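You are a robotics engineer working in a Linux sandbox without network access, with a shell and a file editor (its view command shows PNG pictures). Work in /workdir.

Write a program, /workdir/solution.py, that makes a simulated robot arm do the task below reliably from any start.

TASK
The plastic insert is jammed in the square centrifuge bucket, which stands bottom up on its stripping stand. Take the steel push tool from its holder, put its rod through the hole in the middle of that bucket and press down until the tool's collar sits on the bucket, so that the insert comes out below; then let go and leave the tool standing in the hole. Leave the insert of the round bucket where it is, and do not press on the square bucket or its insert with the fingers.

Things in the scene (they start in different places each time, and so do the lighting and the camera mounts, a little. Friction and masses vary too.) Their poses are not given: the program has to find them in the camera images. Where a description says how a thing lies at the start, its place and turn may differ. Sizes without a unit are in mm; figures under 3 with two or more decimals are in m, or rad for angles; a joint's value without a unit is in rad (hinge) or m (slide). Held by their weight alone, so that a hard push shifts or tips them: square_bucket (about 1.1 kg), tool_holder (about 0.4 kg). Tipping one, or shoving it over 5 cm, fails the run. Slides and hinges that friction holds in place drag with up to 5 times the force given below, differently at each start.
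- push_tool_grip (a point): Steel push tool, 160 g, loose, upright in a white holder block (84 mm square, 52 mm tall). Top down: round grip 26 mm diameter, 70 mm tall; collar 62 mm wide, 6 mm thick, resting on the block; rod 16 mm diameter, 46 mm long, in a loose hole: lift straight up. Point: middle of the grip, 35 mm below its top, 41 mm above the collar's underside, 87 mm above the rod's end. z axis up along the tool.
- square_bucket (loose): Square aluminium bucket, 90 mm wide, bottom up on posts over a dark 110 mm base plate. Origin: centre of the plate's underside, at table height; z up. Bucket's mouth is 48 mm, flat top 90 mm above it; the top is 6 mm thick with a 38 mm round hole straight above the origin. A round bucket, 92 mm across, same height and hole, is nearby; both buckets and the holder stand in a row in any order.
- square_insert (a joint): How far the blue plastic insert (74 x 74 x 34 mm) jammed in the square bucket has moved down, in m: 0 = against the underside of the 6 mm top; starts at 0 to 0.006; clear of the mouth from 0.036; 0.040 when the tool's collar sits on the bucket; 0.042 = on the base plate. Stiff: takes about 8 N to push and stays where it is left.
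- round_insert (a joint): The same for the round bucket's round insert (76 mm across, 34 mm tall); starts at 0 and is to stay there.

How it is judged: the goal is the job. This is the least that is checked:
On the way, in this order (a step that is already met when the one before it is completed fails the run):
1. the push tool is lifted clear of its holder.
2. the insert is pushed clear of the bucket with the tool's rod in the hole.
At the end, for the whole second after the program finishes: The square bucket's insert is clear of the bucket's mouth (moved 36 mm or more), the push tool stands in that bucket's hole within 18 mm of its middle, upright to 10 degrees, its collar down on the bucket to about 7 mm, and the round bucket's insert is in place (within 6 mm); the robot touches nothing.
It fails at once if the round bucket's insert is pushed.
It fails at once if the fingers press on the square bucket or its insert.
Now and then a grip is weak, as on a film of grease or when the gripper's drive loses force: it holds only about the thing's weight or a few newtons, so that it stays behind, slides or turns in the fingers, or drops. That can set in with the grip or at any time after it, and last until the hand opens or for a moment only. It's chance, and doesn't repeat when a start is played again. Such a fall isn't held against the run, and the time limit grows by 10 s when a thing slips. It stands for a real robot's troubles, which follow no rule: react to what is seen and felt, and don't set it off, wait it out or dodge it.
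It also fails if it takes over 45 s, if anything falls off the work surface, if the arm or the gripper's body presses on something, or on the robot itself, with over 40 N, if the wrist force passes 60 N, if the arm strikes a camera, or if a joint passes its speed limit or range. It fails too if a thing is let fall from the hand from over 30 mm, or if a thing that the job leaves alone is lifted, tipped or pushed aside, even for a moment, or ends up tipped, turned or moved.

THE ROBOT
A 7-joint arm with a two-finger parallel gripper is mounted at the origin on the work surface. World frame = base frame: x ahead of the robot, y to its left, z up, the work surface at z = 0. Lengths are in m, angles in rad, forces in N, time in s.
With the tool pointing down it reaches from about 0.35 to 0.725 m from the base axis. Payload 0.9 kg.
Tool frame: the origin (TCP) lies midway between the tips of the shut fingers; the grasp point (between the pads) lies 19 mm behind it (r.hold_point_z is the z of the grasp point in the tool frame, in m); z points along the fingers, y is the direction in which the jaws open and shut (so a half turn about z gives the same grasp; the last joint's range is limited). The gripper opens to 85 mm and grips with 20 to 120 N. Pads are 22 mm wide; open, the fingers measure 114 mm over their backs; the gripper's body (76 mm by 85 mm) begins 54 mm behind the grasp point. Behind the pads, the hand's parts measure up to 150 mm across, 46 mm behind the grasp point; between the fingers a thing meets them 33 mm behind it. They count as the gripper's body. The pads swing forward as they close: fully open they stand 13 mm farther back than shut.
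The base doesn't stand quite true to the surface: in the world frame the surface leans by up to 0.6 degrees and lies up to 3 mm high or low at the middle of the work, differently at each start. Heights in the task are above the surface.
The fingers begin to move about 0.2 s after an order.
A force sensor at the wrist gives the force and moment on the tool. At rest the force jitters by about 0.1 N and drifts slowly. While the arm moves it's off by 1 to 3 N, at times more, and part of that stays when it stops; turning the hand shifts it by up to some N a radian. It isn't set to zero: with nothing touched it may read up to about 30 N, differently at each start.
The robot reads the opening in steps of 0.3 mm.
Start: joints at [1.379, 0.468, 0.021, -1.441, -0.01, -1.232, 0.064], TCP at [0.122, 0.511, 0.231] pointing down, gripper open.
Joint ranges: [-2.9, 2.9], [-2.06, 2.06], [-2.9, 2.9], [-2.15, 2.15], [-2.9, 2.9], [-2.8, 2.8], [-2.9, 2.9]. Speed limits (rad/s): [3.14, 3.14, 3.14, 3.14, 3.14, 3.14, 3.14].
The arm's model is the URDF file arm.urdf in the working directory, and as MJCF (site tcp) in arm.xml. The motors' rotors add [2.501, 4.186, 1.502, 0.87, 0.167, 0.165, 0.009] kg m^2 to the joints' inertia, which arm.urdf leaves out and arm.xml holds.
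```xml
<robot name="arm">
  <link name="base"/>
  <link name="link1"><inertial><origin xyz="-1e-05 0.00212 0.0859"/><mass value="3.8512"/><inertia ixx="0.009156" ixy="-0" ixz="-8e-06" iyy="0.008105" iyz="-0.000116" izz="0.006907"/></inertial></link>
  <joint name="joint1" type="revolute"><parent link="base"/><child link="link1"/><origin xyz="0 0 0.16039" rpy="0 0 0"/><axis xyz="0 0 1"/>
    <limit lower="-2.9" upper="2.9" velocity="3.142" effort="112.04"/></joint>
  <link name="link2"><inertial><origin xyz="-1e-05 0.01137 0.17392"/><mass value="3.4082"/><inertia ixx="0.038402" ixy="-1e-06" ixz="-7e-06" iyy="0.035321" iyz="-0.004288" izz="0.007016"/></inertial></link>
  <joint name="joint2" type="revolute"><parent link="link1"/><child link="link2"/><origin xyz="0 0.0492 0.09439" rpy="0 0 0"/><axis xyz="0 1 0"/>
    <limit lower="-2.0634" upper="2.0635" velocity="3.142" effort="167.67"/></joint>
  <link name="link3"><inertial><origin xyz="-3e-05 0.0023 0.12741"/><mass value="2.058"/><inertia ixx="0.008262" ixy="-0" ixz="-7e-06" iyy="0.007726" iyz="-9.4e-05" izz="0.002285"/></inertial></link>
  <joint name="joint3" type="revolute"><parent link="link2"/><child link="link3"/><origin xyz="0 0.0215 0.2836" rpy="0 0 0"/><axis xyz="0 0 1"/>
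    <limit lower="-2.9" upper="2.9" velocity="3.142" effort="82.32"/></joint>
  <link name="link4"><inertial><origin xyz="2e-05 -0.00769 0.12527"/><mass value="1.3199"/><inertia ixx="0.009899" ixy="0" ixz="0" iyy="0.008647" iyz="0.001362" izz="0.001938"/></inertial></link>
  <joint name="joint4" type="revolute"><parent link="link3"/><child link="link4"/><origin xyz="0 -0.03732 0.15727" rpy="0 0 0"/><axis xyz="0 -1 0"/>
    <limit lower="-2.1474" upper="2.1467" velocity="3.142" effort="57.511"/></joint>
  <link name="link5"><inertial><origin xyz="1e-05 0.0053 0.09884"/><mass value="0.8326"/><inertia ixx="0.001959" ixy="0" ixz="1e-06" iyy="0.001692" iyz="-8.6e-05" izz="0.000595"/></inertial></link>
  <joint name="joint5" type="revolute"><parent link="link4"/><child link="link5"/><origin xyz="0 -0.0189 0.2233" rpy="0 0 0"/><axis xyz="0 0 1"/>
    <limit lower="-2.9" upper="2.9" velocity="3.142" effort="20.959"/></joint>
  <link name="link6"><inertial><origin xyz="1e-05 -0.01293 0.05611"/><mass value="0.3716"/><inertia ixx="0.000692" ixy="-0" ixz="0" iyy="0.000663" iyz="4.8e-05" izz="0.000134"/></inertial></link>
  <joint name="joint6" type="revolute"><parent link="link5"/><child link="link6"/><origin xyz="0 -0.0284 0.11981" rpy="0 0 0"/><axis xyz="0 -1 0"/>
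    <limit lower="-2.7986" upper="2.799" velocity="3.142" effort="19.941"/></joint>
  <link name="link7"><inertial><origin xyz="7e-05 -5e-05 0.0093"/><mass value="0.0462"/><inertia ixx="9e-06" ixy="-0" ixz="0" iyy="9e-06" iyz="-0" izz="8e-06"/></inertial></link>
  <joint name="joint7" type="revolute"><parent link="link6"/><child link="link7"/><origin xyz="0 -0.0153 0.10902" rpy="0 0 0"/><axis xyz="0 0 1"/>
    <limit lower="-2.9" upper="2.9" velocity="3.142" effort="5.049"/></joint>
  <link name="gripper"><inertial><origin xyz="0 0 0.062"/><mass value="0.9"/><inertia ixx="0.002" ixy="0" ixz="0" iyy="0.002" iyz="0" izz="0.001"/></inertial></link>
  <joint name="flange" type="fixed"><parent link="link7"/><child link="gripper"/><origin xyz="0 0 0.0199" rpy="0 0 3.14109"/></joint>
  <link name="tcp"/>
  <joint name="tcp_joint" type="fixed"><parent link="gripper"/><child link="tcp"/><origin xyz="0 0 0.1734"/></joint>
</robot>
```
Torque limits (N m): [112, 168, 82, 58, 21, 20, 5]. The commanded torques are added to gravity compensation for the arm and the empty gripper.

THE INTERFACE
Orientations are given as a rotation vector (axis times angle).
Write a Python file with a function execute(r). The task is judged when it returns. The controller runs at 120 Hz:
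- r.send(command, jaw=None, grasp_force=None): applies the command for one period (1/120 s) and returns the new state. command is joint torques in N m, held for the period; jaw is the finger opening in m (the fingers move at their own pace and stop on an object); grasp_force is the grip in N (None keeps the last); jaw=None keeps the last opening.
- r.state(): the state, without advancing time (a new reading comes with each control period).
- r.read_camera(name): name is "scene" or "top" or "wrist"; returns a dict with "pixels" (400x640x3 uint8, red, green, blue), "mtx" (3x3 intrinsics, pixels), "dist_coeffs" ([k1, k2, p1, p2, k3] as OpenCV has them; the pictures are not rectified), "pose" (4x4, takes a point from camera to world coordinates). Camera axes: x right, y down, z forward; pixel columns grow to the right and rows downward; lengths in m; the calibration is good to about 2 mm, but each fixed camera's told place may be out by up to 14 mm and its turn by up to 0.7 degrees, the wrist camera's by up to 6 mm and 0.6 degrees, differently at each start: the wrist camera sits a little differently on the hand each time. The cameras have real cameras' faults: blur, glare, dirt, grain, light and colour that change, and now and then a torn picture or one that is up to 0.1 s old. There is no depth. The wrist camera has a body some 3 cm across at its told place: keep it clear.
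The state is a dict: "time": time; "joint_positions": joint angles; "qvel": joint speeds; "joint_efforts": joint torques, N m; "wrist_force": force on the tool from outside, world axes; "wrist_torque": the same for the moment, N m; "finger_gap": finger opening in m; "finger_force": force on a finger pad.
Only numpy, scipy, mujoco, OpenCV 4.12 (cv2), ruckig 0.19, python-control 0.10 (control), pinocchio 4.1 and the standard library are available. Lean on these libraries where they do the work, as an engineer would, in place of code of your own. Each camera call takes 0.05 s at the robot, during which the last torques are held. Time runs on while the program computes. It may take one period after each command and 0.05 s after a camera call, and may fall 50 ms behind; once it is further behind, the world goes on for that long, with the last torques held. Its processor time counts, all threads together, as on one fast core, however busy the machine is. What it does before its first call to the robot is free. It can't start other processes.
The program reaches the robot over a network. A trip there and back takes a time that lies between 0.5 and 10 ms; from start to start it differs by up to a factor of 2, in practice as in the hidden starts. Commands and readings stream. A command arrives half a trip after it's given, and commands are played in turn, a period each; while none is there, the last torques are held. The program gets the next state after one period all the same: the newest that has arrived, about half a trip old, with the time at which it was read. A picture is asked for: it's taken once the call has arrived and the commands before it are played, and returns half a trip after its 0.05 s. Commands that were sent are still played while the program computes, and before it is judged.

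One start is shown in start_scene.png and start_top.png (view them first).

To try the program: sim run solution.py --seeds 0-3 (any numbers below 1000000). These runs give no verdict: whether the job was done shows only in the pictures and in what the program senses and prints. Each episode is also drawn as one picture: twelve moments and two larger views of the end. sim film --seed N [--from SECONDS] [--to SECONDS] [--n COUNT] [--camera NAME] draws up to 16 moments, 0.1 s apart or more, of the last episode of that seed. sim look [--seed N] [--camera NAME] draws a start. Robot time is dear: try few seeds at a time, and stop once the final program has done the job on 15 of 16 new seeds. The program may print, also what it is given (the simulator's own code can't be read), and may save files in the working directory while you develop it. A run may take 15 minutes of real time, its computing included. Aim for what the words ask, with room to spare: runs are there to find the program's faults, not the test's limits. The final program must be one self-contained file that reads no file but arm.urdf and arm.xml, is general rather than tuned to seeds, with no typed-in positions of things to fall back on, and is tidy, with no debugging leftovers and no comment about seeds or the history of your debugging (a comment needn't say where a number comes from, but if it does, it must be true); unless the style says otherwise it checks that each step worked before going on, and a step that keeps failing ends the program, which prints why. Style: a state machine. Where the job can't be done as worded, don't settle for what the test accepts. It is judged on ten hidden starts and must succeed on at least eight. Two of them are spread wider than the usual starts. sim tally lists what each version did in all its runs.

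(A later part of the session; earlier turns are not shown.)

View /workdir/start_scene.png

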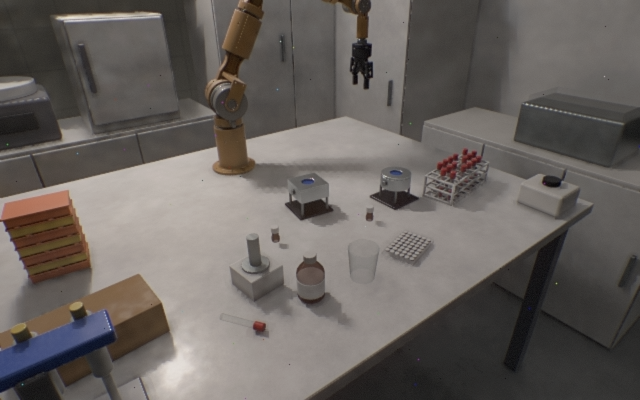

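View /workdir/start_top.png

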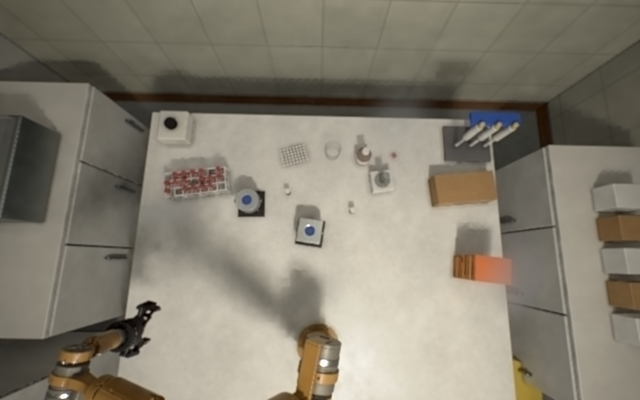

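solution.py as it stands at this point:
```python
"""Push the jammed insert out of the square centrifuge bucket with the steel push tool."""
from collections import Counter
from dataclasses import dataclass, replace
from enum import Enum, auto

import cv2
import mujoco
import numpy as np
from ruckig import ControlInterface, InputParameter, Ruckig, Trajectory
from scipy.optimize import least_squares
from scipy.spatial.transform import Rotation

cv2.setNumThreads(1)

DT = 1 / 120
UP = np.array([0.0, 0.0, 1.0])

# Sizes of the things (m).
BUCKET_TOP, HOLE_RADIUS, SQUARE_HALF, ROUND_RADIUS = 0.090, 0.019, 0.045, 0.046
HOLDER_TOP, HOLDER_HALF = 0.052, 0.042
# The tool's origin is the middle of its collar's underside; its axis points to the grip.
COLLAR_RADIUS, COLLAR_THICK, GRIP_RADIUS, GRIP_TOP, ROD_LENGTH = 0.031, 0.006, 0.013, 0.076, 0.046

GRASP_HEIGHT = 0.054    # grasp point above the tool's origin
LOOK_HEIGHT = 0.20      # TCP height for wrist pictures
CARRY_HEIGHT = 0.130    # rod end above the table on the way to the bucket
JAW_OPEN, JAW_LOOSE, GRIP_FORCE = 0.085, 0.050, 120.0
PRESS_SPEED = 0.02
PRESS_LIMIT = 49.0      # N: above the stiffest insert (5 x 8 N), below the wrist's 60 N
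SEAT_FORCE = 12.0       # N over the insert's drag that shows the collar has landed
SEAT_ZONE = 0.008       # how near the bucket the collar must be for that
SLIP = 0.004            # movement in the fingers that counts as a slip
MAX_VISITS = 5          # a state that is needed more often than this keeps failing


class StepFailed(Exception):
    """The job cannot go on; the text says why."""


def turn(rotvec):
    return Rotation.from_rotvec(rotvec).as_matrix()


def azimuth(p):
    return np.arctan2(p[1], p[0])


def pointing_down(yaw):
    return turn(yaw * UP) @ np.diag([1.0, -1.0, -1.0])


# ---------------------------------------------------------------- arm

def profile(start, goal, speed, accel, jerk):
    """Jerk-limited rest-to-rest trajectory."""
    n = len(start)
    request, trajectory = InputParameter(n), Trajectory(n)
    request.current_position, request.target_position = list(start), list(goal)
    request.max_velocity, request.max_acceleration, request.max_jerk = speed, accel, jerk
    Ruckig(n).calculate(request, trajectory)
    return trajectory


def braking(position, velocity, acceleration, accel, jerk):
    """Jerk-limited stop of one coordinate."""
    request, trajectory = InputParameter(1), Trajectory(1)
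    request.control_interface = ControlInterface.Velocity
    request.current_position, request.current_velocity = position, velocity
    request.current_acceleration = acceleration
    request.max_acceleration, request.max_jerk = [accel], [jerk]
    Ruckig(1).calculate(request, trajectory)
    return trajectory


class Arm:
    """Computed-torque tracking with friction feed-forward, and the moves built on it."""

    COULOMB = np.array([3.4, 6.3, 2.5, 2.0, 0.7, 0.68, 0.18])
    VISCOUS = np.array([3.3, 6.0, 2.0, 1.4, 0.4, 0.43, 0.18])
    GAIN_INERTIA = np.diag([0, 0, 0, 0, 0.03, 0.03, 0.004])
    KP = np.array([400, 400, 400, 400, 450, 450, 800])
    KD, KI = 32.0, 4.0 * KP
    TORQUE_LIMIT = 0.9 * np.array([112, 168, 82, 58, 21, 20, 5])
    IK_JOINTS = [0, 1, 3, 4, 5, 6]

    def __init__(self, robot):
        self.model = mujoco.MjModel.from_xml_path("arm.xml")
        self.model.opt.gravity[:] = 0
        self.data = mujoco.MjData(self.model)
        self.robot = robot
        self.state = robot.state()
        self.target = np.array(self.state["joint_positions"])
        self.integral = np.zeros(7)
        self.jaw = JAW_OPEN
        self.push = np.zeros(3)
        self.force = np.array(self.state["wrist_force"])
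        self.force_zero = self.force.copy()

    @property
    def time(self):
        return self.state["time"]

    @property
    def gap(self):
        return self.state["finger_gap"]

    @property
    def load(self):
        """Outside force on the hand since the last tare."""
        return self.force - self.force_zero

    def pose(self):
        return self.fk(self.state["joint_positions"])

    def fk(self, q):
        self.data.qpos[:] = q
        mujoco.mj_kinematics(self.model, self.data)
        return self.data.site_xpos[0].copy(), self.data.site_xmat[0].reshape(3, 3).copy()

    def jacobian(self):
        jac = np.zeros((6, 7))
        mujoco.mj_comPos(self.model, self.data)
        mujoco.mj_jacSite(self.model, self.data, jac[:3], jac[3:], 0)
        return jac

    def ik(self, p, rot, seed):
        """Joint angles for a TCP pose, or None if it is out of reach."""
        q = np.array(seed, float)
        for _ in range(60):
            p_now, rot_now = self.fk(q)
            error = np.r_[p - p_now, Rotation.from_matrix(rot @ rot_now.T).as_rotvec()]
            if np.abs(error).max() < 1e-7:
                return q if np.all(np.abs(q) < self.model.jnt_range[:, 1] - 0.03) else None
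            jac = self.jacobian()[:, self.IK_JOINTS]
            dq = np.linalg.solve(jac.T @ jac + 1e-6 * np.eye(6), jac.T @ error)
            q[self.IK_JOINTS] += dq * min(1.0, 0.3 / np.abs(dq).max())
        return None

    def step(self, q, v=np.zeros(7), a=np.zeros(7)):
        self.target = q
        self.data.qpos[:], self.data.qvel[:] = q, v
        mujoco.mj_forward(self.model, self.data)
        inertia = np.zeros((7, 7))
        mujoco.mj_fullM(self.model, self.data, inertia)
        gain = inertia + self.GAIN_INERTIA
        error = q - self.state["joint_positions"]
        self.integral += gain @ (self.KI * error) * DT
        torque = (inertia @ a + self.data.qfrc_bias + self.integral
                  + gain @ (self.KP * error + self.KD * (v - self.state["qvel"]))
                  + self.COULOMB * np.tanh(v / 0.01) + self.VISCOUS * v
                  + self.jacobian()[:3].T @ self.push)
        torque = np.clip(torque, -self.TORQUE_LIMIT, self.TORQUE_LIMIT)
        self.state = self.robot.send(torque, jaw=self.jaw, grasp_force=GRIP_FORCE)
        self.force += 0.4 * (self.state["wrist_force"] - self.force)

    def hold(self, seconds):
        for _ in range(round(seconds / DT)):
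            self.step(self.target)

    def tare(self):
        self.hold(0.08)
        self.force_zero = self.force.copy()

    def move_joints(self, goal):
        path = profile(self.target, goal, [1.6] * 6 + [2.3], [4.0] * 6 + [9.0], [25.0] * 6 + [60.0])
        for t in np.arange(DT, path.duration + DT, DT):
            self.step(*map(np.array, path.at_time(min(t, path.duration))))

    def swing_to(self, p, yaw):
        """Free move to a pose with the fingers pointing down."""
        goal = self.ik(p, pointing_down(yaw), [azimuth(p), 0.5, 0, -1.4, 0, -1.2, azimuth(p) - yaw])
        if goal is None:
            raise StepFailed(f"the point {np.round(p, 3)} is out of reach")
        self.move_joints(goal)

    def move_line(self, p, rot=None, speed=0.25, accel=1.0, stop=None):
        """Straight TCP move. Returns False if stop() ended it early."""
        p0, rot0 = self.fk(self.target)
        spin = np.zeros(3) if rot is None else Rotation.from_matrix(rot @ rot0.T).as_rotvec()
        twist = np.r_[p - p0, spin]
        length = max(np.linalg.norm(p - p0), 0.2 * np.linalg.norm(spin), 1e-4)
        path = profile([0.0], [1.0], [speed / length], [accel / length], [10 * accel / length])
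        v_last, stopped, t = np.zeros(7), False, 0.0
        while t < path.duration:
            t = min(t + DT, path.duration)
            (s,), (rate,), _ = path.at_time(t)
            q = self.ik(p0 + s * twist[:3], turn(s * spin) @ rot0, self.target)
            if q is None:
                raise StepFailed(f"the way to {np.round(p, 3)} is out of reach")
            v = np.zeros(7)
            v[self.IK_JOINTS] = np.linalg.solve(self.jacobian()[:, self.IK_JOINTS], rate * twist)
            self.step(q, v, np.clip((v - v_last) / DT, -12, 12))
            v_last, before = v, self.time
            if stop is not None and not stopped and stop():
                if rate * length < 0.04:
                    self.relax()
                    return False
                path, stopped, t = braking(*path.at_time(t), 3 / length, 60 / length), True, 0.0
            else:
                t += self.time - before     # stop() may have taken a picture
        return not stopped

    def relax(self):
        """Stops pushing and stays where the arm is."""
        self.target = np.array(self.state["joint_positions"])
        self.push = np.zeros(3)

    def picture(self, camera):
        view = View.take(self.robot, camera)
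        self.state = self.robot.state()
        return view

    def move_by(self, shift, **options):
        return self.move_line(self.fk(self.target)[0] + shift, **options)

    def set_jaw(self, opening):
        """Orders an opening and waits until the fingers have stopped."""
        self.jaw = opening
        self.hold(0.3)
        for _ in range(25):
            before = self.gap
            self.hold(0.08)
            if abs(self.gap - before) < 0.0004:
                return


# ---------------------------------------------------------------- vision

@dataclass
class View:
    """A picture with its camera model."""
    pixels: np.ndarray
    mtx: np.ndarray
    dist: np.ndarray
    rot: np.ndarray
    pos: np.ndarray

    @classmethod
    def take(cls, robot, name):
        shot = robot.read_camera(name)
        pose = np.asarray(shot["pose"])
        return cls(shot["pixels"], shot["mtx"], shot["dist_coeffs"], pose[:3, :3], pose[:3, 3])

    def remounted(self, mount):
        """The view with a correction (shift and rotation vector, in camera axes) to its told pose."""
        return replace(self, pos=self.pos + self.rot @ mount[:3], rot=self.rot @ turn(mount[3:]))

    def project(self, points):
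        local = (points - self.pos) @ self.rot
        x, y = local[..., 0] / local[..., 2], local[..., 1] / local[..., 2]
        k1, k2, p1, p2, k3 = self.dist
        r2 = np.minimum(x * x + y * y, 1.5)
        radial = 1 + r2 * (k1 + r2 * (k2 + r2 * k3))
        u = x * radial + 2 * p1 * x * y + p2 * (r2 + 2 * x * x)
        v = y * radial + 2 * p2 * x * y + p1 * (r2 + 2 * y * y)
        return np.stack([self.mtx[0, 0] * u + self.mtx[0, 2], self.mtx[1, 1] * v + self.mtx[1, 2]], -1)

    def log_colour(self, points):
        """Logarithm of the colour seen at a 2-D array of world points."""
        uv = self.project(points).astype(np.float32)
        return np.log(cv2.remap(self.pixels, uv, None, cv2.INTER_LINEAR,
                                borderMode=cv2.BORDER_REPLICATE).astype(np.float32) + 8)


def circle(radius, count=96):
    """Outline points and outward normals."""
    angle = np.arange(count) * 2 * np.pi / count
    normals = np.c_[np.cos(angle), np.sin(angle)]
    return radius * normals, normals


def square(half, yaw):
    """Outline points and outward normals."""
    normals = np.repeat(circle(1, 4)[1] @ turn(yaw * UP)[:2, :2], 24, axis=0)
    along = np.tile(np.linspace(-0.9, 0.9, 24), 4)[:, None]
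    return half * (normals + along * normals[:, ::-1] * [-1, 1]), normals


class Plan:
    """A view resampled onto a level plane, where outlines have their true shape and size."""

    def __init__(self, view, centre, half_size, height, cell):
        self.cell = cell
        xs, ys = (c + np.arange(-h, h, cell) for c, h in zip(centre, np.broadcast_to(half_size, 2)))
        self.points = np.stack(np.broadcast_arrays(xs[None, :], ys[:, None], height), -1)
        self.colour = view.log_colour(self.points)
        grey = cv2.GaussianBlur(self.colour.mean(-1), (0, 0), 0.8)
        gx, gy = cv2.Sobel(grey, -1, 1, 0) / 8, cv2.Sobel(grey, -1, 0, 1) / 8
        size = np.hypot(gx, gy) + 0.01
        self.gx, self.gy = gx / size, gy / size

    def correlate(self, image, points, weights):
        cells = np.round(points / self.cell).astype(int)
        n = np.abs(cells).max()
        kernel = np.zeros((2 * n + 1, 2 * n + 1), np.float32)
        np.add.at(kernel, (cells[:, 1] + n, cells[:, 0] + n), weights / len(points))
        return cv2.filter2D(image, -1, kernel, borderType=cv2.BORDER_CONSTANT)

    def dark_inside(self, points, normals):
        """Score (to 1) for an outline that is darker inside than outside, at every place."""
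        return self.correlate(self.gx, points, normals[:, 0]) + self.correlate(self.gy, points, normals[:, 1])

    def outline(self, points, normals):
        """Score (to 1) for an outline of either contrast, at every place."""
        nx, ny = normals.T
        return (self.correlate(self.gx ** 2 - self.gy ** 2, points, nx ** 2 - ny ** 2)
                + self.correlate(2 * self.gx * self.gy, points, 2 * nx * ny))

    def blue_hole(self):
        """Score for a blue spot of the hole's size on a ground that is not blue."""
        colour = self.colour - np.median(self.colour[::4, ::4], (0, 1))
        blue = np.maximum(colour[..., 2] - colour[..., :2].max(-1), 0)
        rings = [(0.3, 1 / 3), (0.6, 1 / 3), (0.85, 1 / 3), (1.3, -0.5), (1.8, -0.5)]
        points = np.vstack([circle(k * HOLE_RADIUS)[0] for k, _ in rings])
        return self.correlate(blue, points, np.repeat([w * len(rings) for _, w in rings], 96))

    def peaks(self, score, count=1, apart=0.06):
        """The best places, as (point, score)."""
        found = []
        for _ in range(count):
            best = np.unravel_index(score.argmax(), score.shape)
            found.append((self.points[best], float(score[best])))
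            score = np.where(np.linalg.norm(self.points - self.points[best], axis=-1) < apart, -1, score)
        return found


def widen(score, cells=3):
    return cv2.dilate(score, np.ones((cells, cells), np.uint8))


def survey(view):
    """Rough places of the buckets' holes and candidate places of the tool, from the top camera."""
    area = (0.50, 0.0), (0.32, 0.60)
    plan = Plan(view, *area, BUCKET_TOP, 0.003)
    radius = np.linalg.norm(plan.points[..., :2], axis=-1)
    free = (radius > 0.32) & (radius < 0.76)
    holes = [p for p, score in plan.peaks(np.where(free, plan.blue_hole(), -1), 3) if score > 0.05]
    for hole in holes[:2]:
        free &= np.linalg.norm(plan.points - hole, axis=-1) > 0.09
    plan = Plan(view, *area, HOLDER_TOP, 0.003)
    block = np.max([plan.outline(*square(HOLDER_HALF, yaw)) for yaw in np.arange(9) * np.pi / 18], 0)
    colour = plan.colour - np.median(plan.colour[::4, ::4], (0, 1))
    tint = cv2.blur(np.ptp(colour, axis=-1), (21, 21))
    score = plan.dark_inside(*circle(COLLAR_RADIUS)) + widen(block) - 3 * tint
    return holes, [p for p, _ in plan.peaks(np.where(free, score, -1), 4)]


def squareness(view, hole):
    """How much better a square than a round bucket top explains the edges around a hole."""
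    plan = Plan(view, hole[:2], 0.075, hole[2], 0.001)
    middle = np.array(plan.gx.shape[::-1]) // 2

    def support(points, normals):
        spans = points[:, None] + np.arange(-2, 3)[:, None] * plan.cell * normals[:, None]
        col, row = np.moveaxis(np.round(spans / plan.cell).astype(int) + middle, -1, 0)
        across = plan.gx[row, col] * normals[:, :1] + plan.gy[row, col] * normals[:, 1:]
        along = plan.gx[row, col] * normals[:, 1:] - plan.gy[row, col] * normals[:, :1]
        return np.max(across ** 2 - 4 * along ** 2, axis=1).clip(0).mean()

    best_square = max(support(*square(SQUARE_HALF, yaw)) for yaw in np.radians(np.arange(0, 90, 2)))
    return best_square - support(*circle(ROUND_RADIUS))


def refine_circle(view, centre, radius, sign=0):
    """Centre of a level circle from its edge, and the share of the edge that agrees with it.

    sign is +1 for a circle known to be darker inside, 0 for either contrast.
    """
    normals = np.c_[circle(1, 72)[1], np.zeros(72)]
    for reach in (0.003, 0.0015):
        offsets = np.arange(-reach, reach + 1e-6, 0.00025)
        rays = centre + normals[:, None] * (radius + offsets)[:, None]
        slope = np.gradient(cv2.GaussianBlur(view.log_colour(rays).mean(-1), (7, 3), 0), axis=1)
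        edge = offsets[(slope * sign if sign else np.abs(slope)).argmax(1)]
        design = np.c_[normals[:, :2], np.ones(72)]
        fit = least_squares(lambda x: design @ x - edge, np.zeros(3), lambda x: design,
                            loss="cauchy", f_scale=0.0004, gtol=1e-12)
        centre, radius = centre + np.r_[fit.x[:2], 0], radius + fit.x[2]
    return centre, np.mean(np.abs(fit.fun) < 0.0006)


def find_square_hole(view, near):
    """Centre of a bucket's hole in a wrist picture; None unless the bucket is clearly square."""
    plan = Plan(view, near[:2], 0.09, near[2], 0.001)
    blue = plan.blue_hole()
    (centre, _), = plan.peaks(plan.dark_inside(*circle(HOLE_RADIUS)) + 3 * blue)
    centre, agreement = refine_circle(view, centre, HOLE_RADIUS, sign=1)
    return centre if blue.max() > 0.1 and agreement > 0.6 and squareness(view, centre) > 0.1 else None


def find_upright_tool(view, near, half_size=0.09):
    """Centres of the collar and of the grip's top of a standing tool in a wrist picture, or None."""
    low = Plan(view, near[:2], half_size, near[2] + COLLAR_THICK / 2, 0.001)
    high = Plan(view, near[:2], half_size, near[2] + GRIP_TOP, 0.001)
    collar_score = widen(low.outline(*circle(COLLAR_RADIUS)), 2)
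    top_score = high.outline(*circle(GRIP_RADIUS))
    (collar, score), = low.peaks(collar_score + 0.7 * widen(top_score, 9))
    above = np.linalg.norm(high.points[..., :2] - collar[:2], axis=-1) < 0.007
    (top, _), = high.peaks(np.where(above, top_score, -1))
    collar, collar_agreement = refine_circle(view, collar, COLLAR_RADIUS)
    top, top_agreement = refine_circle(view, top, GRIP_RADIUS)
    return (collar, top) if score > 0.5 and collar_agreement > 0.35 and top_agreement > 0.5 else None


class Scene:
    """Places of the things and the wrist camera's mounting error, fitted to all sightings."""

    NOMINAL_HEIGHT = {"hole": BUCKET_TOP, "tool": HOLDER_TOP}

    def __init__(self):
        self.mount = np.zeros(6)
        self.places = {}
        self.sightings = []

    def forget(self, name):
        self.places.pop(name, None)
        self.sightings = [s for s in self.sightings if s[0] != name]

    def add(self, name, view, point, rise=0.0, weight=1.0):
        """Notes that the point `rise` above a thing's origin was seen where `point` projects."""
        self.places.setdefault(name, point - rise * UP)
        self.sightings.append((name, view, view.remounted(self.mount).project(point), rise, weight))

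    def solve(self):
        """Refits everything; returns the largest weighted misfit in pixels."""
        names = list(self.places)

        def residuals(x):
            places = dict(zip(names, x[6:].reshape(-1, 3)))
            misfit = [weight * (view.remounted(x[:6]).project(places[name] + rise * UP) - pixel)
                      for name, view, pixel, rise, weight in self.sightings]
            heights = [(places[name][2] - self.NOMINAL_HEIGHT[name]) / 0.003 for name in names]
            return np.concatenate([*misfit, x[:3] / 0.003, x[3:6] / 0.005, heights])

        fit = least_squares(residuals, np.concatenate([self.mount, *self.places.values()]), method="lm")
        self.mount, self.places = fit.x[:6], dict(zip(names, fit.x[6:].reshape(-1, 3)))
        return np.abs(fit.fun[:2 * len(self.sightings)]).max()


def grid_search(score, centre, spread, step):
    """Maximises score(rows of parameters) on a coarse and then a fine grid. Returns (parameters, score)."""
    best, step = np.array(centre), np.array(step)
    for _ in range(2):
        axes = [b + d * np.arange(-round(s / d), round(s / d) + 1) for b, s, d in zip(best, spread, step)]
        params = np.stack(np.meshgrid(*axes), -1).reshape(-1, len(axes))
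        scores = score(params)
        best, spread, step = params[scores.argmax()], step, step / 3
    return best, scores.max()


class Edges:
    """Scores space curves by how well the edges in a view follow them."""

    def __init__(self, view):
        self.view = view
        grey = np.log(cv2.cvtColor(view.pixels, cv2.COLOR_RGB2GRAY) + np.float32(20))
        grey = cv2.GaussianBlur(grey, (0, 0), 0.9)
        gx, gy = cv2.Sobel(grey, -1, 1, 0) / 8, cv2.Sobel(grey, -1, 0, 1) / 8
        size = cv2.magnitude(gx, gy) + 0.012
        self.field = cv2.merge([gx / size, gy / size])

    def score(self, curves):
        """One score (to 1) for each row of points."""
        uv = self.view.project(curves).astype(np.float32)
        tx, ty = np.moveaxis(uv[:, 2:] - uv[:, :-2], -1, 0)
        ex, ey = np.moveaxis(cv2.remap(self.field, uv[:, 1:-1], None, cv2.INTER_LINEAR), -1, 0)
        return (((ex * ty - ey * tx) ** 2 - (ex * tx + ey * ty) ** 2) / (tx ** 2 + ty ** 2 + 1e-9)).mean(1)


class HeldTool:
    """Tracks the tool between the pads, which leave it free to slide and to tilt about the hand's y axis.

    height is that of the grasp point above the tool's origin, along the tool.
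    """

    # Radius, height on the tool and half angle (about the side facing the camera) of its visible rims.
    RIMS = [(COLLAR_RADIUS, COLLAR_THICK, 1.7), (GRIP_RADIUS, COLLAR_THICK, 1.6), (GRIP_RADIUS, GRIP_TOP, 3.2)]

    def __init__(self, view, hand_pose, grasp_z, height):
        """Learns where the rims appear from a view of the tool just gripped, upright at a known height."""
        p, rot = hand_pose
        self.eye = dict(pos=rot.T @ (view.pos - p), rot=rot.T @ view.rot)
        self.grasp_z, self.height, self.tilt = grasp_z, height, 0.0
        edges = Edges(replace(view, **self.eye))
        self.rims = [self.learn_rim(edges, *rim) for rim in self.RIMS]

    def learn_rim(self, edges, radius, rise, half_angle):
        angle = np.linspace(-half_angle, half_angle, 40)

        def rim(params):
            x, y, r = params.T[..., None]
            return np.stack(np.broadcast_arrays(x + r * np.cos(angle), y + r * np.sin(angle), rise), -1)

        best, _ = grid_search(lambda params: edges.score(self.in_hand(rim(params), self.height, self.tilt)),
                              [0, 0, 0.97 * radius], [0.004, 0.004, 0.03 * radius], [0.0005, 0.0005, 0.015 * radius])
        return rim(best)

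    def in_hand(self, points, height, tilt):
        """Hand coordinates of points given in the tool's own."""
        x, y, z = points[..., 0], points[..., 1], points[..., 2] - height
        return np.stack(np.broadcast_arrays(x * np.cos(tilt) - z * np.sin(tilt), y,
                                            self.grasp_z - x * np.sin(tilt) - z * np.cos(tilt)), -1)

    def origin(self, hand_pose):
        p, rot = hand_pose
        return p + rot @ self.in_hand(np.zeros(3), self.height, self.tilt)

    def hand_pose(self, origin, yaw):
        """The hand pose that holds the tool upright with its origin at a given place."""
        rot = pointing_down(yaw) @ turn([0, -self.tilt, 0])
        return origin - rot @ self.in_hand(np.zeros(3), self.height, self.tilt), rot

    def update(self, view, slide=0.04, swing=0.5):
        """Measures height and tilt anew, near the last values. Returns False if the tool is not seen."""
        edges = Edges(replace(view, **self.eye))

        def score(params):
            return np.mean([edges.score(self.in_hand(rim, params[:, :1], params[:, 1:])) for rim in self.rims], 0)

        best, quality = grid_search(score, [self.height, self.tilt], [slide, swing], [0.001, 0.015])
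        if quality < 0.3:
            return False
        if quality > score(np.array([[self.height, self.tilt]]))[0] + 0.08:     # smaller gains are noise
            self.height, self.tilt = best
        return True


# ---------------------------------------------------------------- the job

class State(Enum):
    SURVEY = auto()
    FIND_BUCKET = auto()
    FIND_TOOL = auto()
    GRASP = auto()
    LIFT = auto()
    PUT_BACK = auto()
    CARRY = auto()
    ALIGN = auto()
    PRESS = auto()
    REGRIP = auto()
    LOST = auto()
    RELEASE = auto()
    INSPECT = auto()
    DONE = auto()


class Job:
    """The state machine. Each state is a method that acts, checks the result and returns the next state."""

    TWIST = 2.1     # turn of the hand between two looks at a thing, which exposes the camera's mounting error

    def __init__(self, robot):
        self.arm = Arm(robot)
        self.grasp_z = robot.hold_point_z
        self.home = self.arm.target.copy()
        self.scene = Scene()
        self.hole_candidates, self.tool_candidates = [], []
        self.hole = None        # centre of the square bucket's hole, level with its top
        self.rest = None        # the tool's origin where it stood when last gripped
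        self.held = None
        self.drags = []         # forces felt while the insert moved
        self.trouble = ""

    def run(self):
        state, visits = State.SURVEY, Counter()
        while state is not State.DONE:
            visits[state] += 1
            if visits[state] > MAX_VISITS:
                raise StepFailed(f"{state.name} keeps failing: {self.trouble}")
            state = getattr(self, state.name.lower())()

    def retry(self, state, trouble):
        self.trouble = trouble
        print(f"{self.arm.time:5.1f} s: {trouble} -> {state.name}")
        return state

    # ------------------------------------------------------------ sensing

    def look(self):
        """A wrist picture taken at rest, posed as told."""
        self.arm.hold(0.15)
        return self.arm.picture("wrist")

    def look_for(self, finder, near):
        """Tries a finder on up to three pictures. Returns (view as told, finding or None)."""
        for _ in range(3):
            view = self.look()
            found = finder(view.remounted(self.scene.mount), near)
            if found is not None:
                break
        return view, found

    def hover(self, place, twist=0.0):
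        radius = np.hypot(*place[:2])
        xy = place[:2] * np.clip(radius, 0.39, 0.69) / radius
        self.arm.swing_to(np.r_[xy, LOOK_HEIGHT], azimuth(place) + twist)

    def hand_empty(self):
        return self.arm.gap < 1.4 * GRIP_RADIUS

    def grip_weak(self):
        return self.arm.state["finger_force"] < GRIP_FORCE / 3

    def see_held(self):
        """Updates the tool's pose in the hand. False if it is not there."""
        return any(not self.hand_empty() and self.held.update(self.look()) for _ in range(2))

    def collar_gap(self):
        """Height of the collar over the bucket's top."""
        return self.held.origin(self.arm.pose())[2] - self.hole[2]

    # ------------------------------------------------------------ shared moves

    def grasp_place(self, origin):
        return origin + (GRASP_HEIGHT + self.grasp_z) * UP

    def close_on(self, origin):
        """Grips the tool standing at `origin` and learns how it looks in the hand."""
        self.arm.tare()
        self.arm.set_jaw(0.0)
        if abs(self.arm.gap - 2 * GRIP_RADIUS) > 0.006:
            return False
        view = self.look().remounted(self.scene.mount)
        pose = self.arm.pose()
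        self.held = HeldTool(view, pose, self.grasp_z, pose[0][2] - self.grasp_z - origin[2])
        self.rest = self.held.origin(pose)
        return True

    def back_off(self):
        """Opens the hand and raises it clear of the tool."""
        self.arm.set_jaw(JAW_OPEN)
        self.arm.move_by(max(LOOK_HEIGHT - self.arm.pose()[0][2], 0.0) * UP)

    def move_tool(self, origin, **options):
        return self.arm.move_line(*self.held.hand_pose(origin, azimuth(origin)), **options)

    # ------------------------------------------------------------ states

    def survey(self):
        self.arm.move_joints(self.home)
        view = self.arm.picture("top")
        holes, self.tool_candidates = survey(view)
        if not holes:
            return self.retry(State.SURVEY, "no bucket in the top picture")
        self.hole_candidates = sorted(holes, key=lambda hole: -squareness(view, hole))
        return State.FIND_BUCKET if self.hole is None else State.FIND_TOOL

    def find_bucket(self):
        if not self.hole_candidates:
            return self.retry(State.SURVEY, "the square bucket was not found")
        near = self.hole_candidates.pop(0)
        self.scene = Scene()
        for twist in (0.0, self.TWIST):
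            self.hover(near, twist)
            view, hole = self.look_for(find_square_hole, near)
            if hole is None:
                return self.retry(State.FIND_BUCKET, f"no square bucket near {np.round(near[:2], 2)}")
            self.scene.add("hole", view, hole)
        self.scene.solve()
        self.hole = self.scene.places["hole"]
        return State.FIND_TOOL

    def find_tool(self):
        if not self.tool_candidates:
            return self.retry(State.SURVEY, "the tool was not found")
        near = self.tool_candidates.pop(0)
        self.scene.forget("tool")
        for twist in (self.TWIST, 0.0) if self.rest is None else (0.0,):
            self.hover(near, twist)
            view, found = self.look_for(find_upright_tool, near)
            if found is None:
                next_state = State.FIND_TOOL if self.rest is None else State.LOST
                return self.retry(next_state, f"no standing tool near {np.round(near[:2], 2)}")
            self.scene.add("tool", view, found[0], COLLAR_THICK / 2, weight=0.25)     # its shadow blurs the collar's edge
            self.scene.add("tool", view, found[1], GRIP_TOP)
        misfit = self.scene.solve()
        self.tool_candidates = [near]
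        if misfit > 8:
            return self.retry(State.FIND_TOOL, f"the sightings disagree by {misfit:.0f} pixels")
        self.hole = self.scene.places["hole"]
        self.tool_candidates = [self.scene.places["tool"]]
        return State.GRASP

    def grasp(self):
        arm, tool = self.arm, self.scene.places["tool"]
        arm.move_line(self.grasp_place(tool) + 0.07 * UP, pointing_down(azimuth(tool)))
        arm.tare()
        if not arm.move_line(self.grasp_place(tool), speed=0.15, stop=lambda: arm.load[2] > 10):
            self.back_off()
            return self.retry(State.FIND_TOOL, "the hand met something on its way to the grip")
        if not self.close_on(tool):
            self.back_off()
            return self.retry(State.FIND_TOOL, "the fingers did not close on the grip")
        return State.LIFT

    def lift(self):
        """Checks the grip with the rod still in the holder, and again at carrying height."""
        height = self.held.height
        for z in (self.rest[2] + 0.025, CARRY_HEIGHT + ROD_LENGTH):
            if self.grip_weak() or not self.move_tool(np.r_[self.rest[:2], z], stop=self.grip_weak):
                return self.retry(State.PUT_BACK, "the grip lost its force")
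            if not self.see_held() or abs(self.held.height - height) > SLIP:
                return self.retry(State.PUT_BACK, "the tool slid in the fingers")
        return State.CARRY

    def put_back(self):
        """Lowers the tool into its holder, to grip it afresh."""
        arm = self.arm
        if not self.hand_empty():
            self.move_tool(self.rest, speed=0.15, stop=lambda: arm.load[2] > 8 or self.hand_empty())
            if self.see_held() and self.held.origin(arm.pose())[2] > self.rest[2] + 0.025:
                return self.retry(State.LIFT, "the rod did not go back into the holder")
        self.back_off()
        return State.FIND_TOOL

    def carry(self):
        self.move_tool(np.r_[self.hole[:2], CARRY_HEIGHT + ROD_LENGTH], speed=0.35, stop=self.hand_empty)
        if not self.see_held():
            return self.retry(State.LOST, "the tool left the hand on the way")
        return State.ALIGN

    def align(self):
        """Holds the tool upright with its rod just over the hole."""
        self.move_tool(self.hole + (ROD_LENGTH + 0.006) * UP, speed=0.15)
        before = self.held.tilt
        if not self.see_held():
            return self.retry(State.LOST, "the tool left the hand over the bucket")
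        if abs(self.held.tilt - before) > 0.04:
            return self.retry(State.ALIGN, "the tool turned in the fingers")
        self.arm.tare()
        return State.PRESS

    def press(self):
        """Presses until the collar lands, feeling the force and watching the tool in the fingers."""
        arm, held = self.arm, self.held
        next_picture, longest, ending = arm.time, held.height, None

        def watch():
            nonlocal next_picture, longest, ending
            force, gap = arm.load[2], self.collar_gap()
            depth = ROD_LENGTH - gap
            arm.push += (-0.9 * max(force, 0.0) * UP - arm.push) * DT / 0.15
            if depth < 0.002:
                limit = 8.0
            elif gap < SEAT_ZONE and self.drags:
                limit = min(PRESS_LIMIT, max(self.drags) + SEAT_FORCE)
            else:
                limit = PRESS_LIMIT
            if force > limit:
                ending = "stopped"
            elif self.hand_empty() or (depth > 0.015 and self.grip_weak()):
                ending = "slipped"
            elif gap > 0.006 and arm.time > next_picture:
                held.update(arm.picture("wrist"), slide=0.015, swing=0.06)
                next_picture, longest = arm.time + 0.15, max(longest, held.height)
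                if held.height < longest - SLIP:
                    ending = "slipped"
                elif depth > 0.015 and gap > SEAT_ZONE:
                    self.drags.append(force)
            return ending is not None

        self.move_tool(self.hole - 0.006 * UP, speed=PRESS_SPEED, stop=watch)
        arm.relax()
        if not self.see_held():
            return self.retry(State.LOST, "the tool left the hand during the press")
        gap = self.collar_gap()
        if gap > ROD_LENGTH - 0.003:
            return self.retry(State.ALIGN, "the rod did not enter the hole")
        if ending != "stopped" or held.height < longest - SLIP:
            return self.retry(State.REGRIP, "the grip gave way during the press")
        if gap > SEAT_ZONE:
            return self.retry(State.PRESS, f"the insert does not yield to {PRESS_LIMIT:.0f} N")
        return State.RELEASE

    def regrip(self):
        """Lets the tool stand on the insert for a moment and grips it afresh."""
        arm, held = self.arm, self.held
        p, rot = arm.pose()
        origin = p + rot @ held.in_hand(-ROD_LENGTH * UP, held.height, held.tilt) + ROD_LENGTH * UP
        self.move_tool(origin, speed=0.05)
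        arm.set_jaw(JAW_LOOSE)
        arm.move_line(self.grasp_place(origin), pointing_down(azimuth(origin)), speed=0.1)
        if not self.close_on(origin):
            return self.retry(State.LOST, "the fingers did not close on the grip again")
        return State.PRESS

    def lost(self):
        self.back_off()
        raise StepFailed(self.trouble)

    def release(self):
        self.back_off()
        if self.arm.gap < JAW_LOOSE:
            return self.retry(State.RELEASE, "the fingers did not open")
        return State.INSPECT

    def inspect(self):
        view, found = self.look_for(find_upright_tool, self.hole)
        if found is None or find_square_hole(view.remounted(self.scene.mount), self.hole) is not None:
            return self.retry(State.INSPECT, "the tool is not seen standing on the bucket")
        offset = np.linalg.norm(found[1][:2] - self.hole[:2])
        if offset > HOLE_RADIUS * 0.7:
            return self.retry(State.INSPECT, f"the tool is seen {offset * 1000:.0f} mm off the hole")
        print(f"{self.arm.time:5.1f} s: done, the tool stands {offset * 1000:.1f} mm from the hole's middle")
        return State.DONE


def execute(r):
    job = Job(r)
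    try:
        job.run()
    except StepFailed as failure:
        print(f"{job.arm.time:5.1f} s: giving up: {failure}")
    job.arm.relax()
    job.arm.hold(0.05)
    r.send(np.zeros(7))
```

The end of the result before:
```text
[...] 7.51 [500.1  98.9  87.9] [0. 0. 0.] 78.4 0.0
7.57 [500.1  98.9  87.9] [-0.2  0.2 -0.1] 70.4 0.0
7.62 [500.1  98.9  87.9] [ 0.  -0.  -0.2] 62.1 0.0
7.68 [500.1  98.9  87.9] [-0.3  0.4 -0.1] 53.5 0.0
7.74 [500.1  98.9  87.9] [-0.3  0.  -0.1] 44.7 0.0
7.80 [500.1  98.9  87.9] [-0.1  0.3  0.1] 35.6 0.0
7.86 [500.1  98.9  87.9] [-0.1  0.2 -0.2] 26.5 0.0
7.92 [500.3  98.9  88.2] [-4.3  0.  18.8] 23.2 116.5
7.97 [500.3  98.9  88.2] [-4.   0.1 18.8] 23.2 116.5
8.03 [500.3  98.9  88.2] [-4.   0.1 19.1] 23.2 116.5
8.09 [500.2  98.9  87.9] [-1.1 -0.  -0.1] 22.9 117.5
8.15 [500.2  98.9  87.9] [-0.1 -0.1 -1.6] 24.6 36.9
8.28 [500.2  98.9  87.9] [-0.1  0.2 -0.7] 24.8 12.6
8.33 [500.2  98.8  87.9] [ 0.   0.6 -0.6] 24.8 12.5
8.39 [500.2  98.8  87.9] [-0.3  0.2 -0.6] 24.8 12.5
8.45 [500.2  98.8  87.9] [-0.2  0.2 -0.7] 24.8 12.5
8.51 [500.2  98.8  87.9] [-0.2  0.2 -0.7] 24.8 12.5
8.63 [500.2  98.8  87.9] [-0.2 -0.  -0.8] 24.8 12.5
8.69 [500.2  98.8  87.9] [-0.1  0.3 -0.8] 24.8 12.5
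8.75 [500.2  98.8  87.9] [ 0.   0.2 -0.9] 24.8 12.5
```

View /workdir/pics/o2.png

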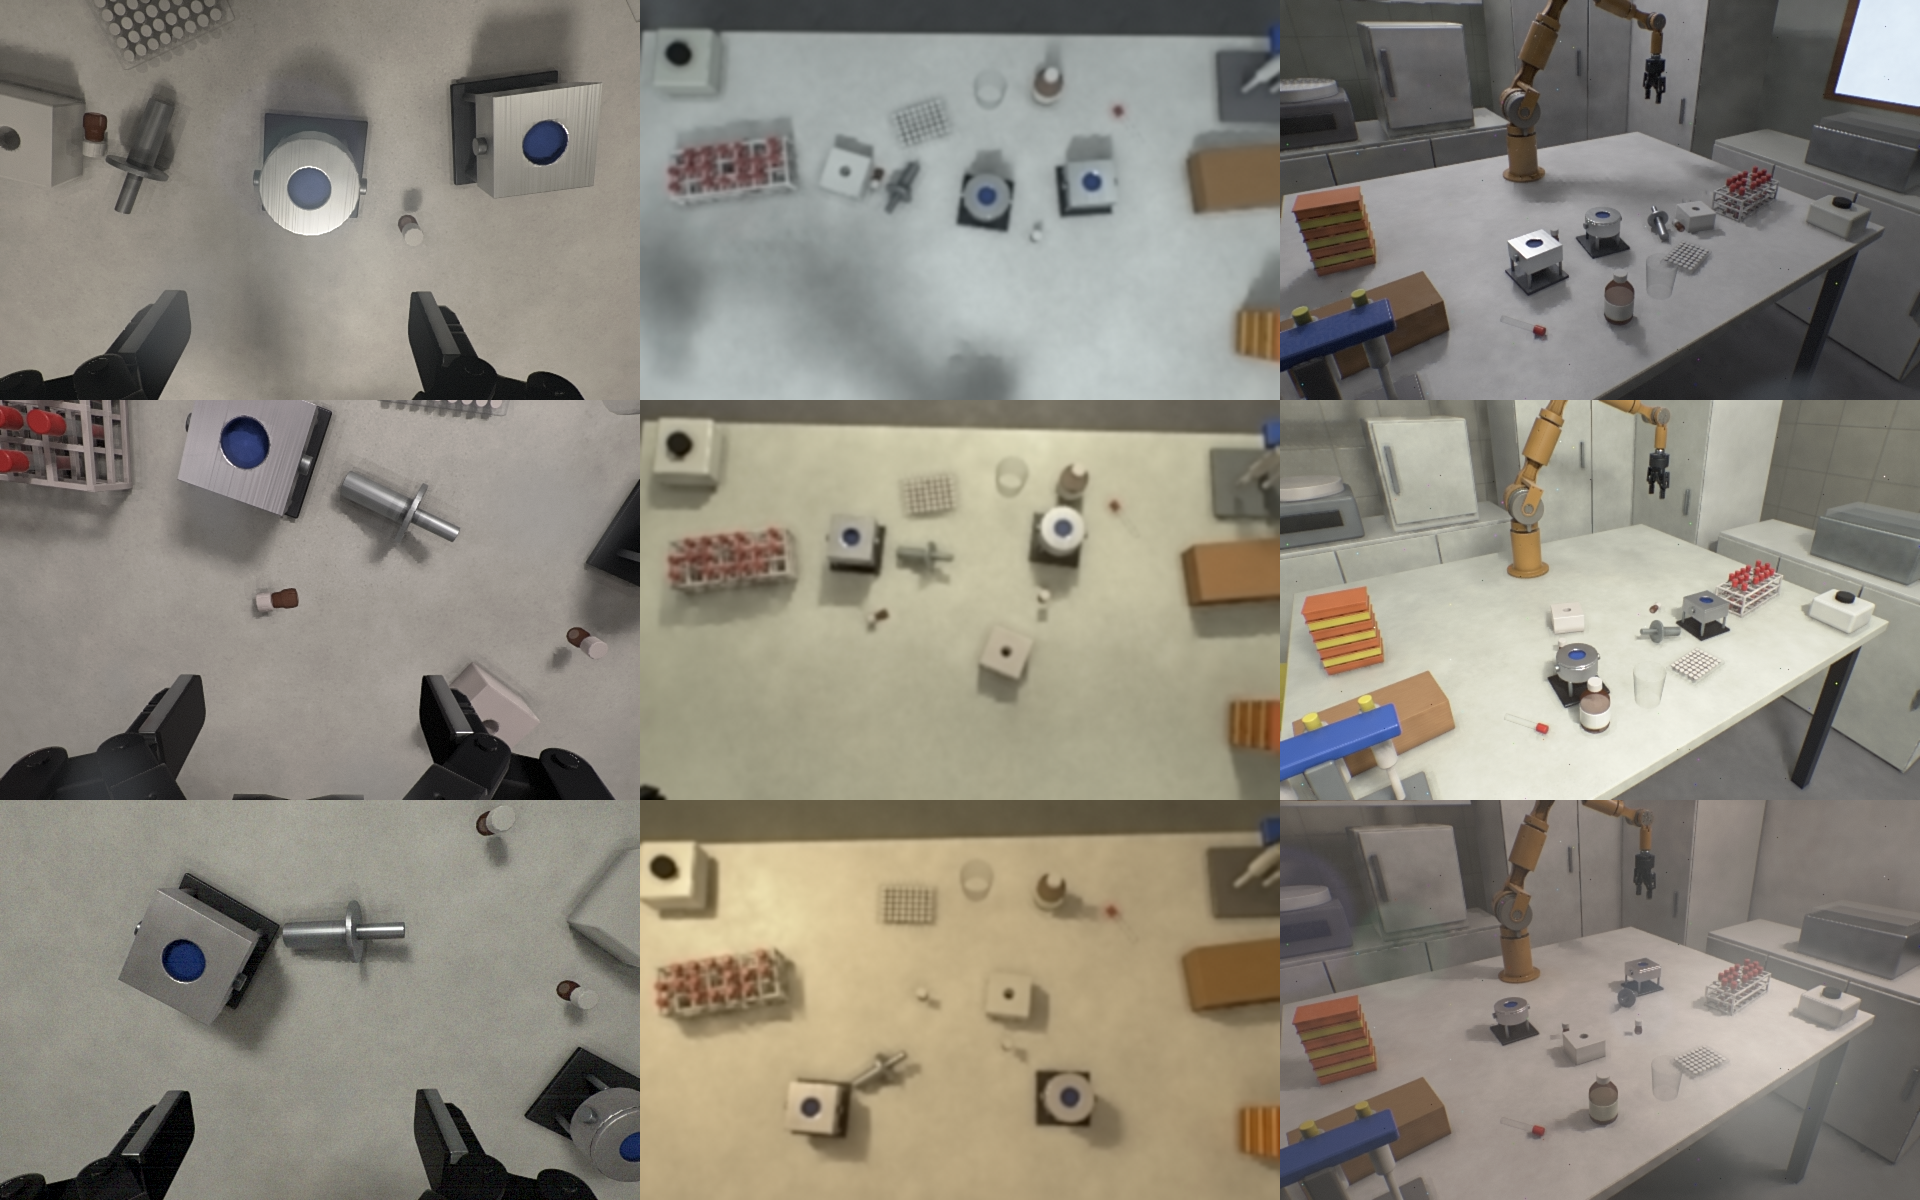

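```bash
cd /workdir; python - <<'E'
s=open('solution.py').read()
def rep(a,b):
    global s
    assert s.count(a)==1,a
    s=s.replace(a,b)
def between(a,b,new):
    global s
    i=s.index(a); j=s.index(b,i); s=s[:i]+new+s[j:]
rep('''        self.colour = view.log_colour(self.points)
        grey = cv2.GaussianBlur(self.colour.mean(-1), (0, 0), 0.8)
''','''        colour = view.log_colour(self.points)
        self.colour = colour - np.median(colour[::4, ::4], (0, 1))     # relative to the table's
        grey = cv2.GaussianBlur(colour.mean(-1), (0, 0), 0.8)
''')
rep(".astype(np.float32) + 8)",".astype(np.float32) + DARK_LEVEL)")
rep("np.float32(20)","np.float32(DARK_LEVEL)")
rep("MAX_VISITS = 5 ","DARK_LEVEL = 20         # added to pixel values before the logarithm, to quieten dark grain\nMAX_VISITS = 8 ")
rep('''        colour = self.colour - np.median(self.colour[::4, ::4], (0, 1))
        blue = np.maximum(colour[..., 2] - colour[..., :2].max(-1), 0)''','''        blue = np.maximum(self.colour[..., 2] - self.colour[..., :2].max(-1), 0)''')
rep('''    def peaks(self''','''    def tint(self, width):
        """How far from grey the colour is, averaged over a square of this width."""
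        cells = round(width / self.cell)
        return cv2.blur(np.ptp(cv2.blur(self.colour, (3, 3)), axis=-1), (cells, cells))

    def distance(self, point):
        return np.linalg.norm(self.points[..., :2] - point[:2], axis=-1)

    def peaks(self''')
rep("np.linalg.norm(self.points - self.points[best], axis=-1) < apart","self.distance(self.points[best]) < apart")
between("def survey(view)","def squareness",'''def survey(view):
    """Rough places of the buckets' holes and candidate places of the tool, from the top camera."""
    area = (0.50, 0.0), (0.32, 0.60)
    plan = Plan(view, *area, BUCKET_TOP, 0.003)
    radius = plan.distance(np.zeros(2))
    free = (radius > REACH[0] - 0.035) & (radius < REACH[1] + 0.035)
    holes = [p for p, score in plan.peaks(np.where(free, plan.blue_hole(), -1), 3) if score > 0.04]
    for hole in holes[:2]:
        free &= plan.distance(hole) > 0.12
    plan = Plan(view, *area, HOLDER_TOP, 0.003)
    block = np.max([plan.outline(*square(HOLDER_HALF, yaw)) for yaw in np.arange(9) * np.pi / 18], 0)
    collar = widen(plan.outline(*circle(COLLAR_RADIUS)), 2) + 0.3 * np.abs(plan.dark_inside(*circle(COLLAR_RADIUS)))
    grip = np.mean([widen(Plan(view, *area, HOLDER_TOP + rise, 0.003).outline(*circle(GRIP_RADIUS)), 2)
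                    for rise in (0.02, GRIP_TOP)], 0)
    score = widen(block) + collar + grip - 4 * plan.tint(2 * COLLAR_RADIUS)
    return holes, [p for p, _ in plan.peaks(np.where(free, score, -9), 4)]


''')
rep("< apart, -1, score","< apart, -np.inf, score")
rep("GRASP_HEIGHT = 0.054 ","REACH = 0.35, 0.725     # from the base axis, with the fingers pointing down\nGRASP_HEIGHT = 0.054 ")
between("def find_upright_tool","class Scene",'''def find_upright_tool(view, near):
    """Centres of the collar and of the grip's top of a standing tool in a wrist picture, or None."""
    low = Plan(view, near[:2], 0.10, near[2] + COLLAR_THICK / 2, 0.001)
    high = Plan(view, near[:2], 0.10, near[2] + GRIP_TOP, 0.001)
    collar_score = widen(low.outline(*circle(COLLAR_RADIUS)), 2)
    top_score = high.outline(*circle(GRIP_RADIUS))
    coloured = np.maximum(low.tint(1.4 * COLLAR_RADIUS) - 0.12, 0)      # steel is grey
    score = collar_score + 0.7 * np.minimum(widen(top_score, 9), collar_score + 0.1) - 5 * coloured
    (collar, quality), = low.peaks(np.where(low.distance(near) < 0.06, score, -1))
    (top, _), = high.peaks(np.where(high.distance(collar) < 0.007, top_score, -1))
    collar, collar_agreement = refine_circle(view, collar, COLLAR_RADIUS)
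    top, top_agreement = refine_circle(view, top, GRIP_RADIUS)
    return (collar, top) if quality > 0.55 and collar_agreement > 0.35 and top_agreement > 0.55 else None


''')
rep('''    NOMINAL_HEIGHT = {"hole": BUCKET_TOP, "tool": HOLDER_TOP}

''','')
rep('''        self.places = {}
''','''        self.places, self.expected_height = {}, {}
''')
rep('''        self.places.setdefault(name, point - rise * UP)
''','''        if name not in self.places:
            self.places[name], self.expected_height[name] = point - rise * UP, point[2] - rise
''')
rep("self.NOMINAL_HEIGHT[name]","self.expected_height[name]")
rep('''LOOK_HEIGHT = 0.20      # TCP height for wrist pictures''','''LOOK_HEIGHT = 0.20      # least TCP height for wrist pictures and free moves''')
between("    def hover(","    def hand_empty",'''    def clear_height(self):
        """A TCP height that clears the row of things, and the tool where it last stood."""
        return LOOK_HEIGHT if self.rest is None else max(LOOK_HEIGHT, self.rest[2] + GRIP_TOP + 0.05)

    def hover(self, place, twist=0.0):
        radius = np.hypot(*place[:2])
        xy = place[:2] * np.clip(radius, REACH[0] + 0.04, REACH[1] - 0.035) / radius
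        self.arm.swing_to(np.r_[xy, self.clear_height()], azimuth(place) + twist)

    def on_bucket(self, place):
        return np.linalg.norm(place[:2] - self.hole[:2]) < SQUARE_HALF

''')
rep("GRIP_FORCE / 3","GRIP_FORCE / 2")
rep('''        self.arm.set_jaw(JAW_OPEN)
        self.arm.move_by(max(LOOK_HEIGHT - self''','''        self.arm.set_jaw(JAW_OPEN)
        self.arm.move_by(max(self.clear_height() - self''')
rep("# the tool's origin where it stood when last gripped","# the tool's origin where it last stood")
rep('''            if found is None:
                next_state = State.FIND_TOOL if self.rest is None else State.LOST
                return self.retry(next_state, f"no standing''','''            if found is None and self.rest is not None:
                raise StepFailed("the tool has fallen over, and only a standing tool can be picked up")
            if found is None:
                return self.retry(State.FIND_TOOL, f"no standing''')
rep("misfit > 8","misfit > 5")
between("    def grasp(self)","    def lift(",'''    def grasp(self):
        arm, tool = self.arm, self.scene.places["tool"]
        arm.move_line(self.grasp_place(tool) + 0.055 * UP, pointing_down(azimuth(tool)))
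        arm.tare()
        if not arm.move_line(self.grasp_place(tool), speed=0.08, stop=lambda: arm.load[2] > 8):
            arm.move_by((self.clear_height() - arm.pose()[0][2]) * UP)
            return self.retry(State.FIND_TOOL, "the hand met something on its way to the grip")
        if not self.close_on(tool):
            self.back_off()
            return self.retry(State.FIND_TOOL, "the fingers did not close on the grip")
        return State.PRESS if self.on_bucket(tool) else State.LIFT

''')
rep("if rate * length < 0.04:","if rate * length < 0.1:")
between("    def put_back(","    def carry(",'''    def put_back(self):
        """Lowers the tool into its holder, to grip it afresh."""
        arm = self.arm
        if not self.hand_empty():
            self.move_tool(self.rest, speed=0.15, stop=lambda: arm.load[2] > 8 or self.hand_empty())
        if not self.see_held():
            return self.retry(State.LOST, "the tool left the hand over the holder")
        if self.held.origin(arm.pose())[2] > self.rest[2] + 0.025:
            return self.retry(State.LIFT, "the rod did not go back into the holder")
        return State.REGRIP

''')
rep('''        self.move_tool(np.r_[self.hole[:2], CARRY_HEIGHT + ROD_LENGTH], speed=0.35, stop=self.hand_empty)
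        if not self.see_held():
            return self.retry(State.LOST, "the tool left the hand on the way")
''','''        self.move_tool(np.r_[self.hole[:2], CARRY_HEIGHT + ROD_LENGTH], speed=0.35, stop=self.hand_empty)
        if self.on_bucket(self.arm.pose()[0]):
            self.rest = self.hole + ON_INSERT * UP
        if not self.see_held():
            return self.retry(State.LOST, "the tool left the hand on the way")
''')
rep('''ROD_LENGTH = 0.031, 0.006, 0.013, 0.076, 0.046
''','''ROD_LENGTH = 0.031, 0.006, 0.013, 0.076, 0.046
ON_INSERT = 0.037       # collar above the bucket with the rod standing on the jammed insert, to 3 mm
''')
rep('''        arm.relax()
        if not self.see_held():''','''        arm.relax()
        self.rest = self.hole + np.clip(self.collar_gap(), 0, ON_INSERT) * UP
        if not self.see_held():''')
between("    def regrip(","    def release(",'''    def regrip(self):
        """Lets the tool stand for a moment, in its holder or on the insert, and grips it afresh."""
        arm, held = self.arm, self.held
        if self.on_bucket(self.rest):
            p, rot = arm.pose()
            rod_end = p + rot @ held.in_hand(-ROD_LENGTH * UP, held.height, held.tilt)
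            self.rest = rod_end + ROD_LENGTH * UP
            self.move_tool(self.rest, speed=0.05)
        arm.set_jaw(JAW_LOOSE)
        arm.move_line(self.grasp_place(self.rest), pointing_down(azimuth(self.rest)), speed=0.08)
        if not self.close_on(self.rest):
            return self.retry(State.LOST, "the fingers did not close on the grip again")
        return State.PRESS if self.on_bucket(self.rest) else State.LIFT

    def lost(self):
        """The tool is out of the hand: it may still stand in the holder or on the insert."""
        self.back_off()
        self.tool_candidates = [self.rest]
        return State.FIND_TOOL

''')
rep('''    def release(self):
        self.back_off()
        if self.arm.gap < JAW_LOOSE:
            return self.retry(State.RELEASE, "the fingers did not open")
''','''    def release(self):
        self.arm.set_jaw(JAW_OPEN)
        if self.arm.gap < JAW_LOOSE:
            return self.retry(State.RELEASE, "the fingers did not open")
        self.rise()
''')
between("    def back_off(","    def move_tool",'''    def rise(self):
        self.arm.move_by(max(self.clear_height() - self.arm.pose()[0][2], 0.0) * UP)

    def back_off(self):
        """Opens the hand and raises it clear of the tool."""
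        self.arm.set_jaw(JAW_OPEN)
        self.rise()

''')
rep("            arm.move_by((self.clear_height() - arm.pose()[0][2]) * UP)\n","            self.rise()\n")
open('solution.py','w').write(s)
E
cat > dev/t8.py <<'E'
Q=[];HQ=[]
exec(open('solution.py').read().replace("    return (collar, top) if quality","    Q.append((quality,collar_agreement,top_agreement))\n    return (collar, top) if quality").replace("    return centre if blue.max()","    HQ.append((blue.max(),agreement,squareness(view,centre)))\n    return centre if blue.max()")+open('dev/t2.py').read().split('\n',1)[1].split('for f in')[0])
np.set_printoptions(precision=2)
P,N,E,H=[],[],[],[]
for f in sorted(glob.glob('*/r_*')):
    d=pickle.load(open(f,'rb')); sh=d['shots']; L=d['log']
    k=np.argmax(L[:,15]>50); true=A.fk(L[k,1:8])[0][:2] if L[k,15]>50 else np.array([.49,.35])
    holes,c=survey(V(sh[0][2])); rank=[np.linalg.norm(x[:2]-true)<.04 for x in c]
    if not rank[0] or len(holes)!=2: print(f,rank,len(holes))
    for i,(n,st,c) in enumerate(sh[:5]+(sh[5:12] if '66131' in f else [])):
        if n!='wrist': continue
        view=V(c); p=A.fk(st['joint_positions'])[0]
        if i in (1,2): find_square_hole(view,np.r_[p[:2],.09]); H.append(HQ[-1])
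        for dx,dy in ((0,0),(.11,0),(-.11,0),(0,.11),(0,-.11),(.11,.11),(.11,-.11)):
            near=np.r_[p[:2]+[dx,dy],.052]; r=find_upright_tool(view,near); dist=np.linalg.norm(near[:2]-true)
            if dist<.045: P.append(Q[-1])
            elif dist>.08: N.append(Q[-1])
    if len(sh)>12 and L[-1,14]>.08 and sh[-1][0]=='wrist' and '66131' not in f:
        find_upright_tool(V(sh[-1][2]),np.r_[A.fk(L[-1,1:8])[0][:2],.09]); E.append(Q[-1])
P,N,E,H=map(np.array,(P,N,E,H)); print(len(P),np.sort(P,0)[:4]); print(len(N),N[np.argsort(-N[:,0])][:6]); print(np.sort(E,0)[:5]); print(np.sort(H,0)[:3])
for f in sorted(glob.glob('data/c_*')):
    for k,p,w,st,_ in pickle.load(open(f,'rb'))['views']:
        if k=='b': find_square_hole(V(w),np.r_[p,.09]); print(np.array(HQ[-1]),end='')
        else: find_upright_tool(V(w),np.r_[p,.052]); print('T',np.array(Q[-1]),end='')
    print()
E
python dev/t8.py
```

```text
54 [[0.55 0.53 0.43]
 [0.56 0.56 0.71]
 [0.63 0.6  0.78]
 [0.74 0.6  0.79]]
737 [[1.04 0.85 0.89]
 [0.73 0.62 0.99]
 [0.7  0.64 0.9 ]
 [0.69 0.53 0.58]
 [0.68 0.54 0.97]
 [0.61 0.67 0.62]]
[[0.46 0.58 0.54]
 [0.51 0.58 0.72]
 [0.69 0.6  0.79]
 [0.71 0.64 0.85]
 [0.73 0.64 0.86]]
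[[0.15 0.83 0.3 ]
 [0.21 0.93 0.3 ]
 [0.22 0.93 0.32]]
T [0.94 0.72 0.94]T [0.81 0.71 0.99][ 0.51  1.   -0.35][ 0.47  1.   -0.37][0.53 0.97 0.41][0.54 1.   0.37]
T [0.82 0.85 0.92]T [0.79 0.93 0.97][0.31 1.   0.42][0.45 1.   0.42][ 0.46  1.   -0.34][ 0.37  1.   -0.3 ]
[0.49 1.   0.37][0.27 1.   0.38]T [0.84 0.62 0.92]T [0.89 0.76 0.88][ 0.44  1.   -0.35][ 0.41  1.   -0.33]
```

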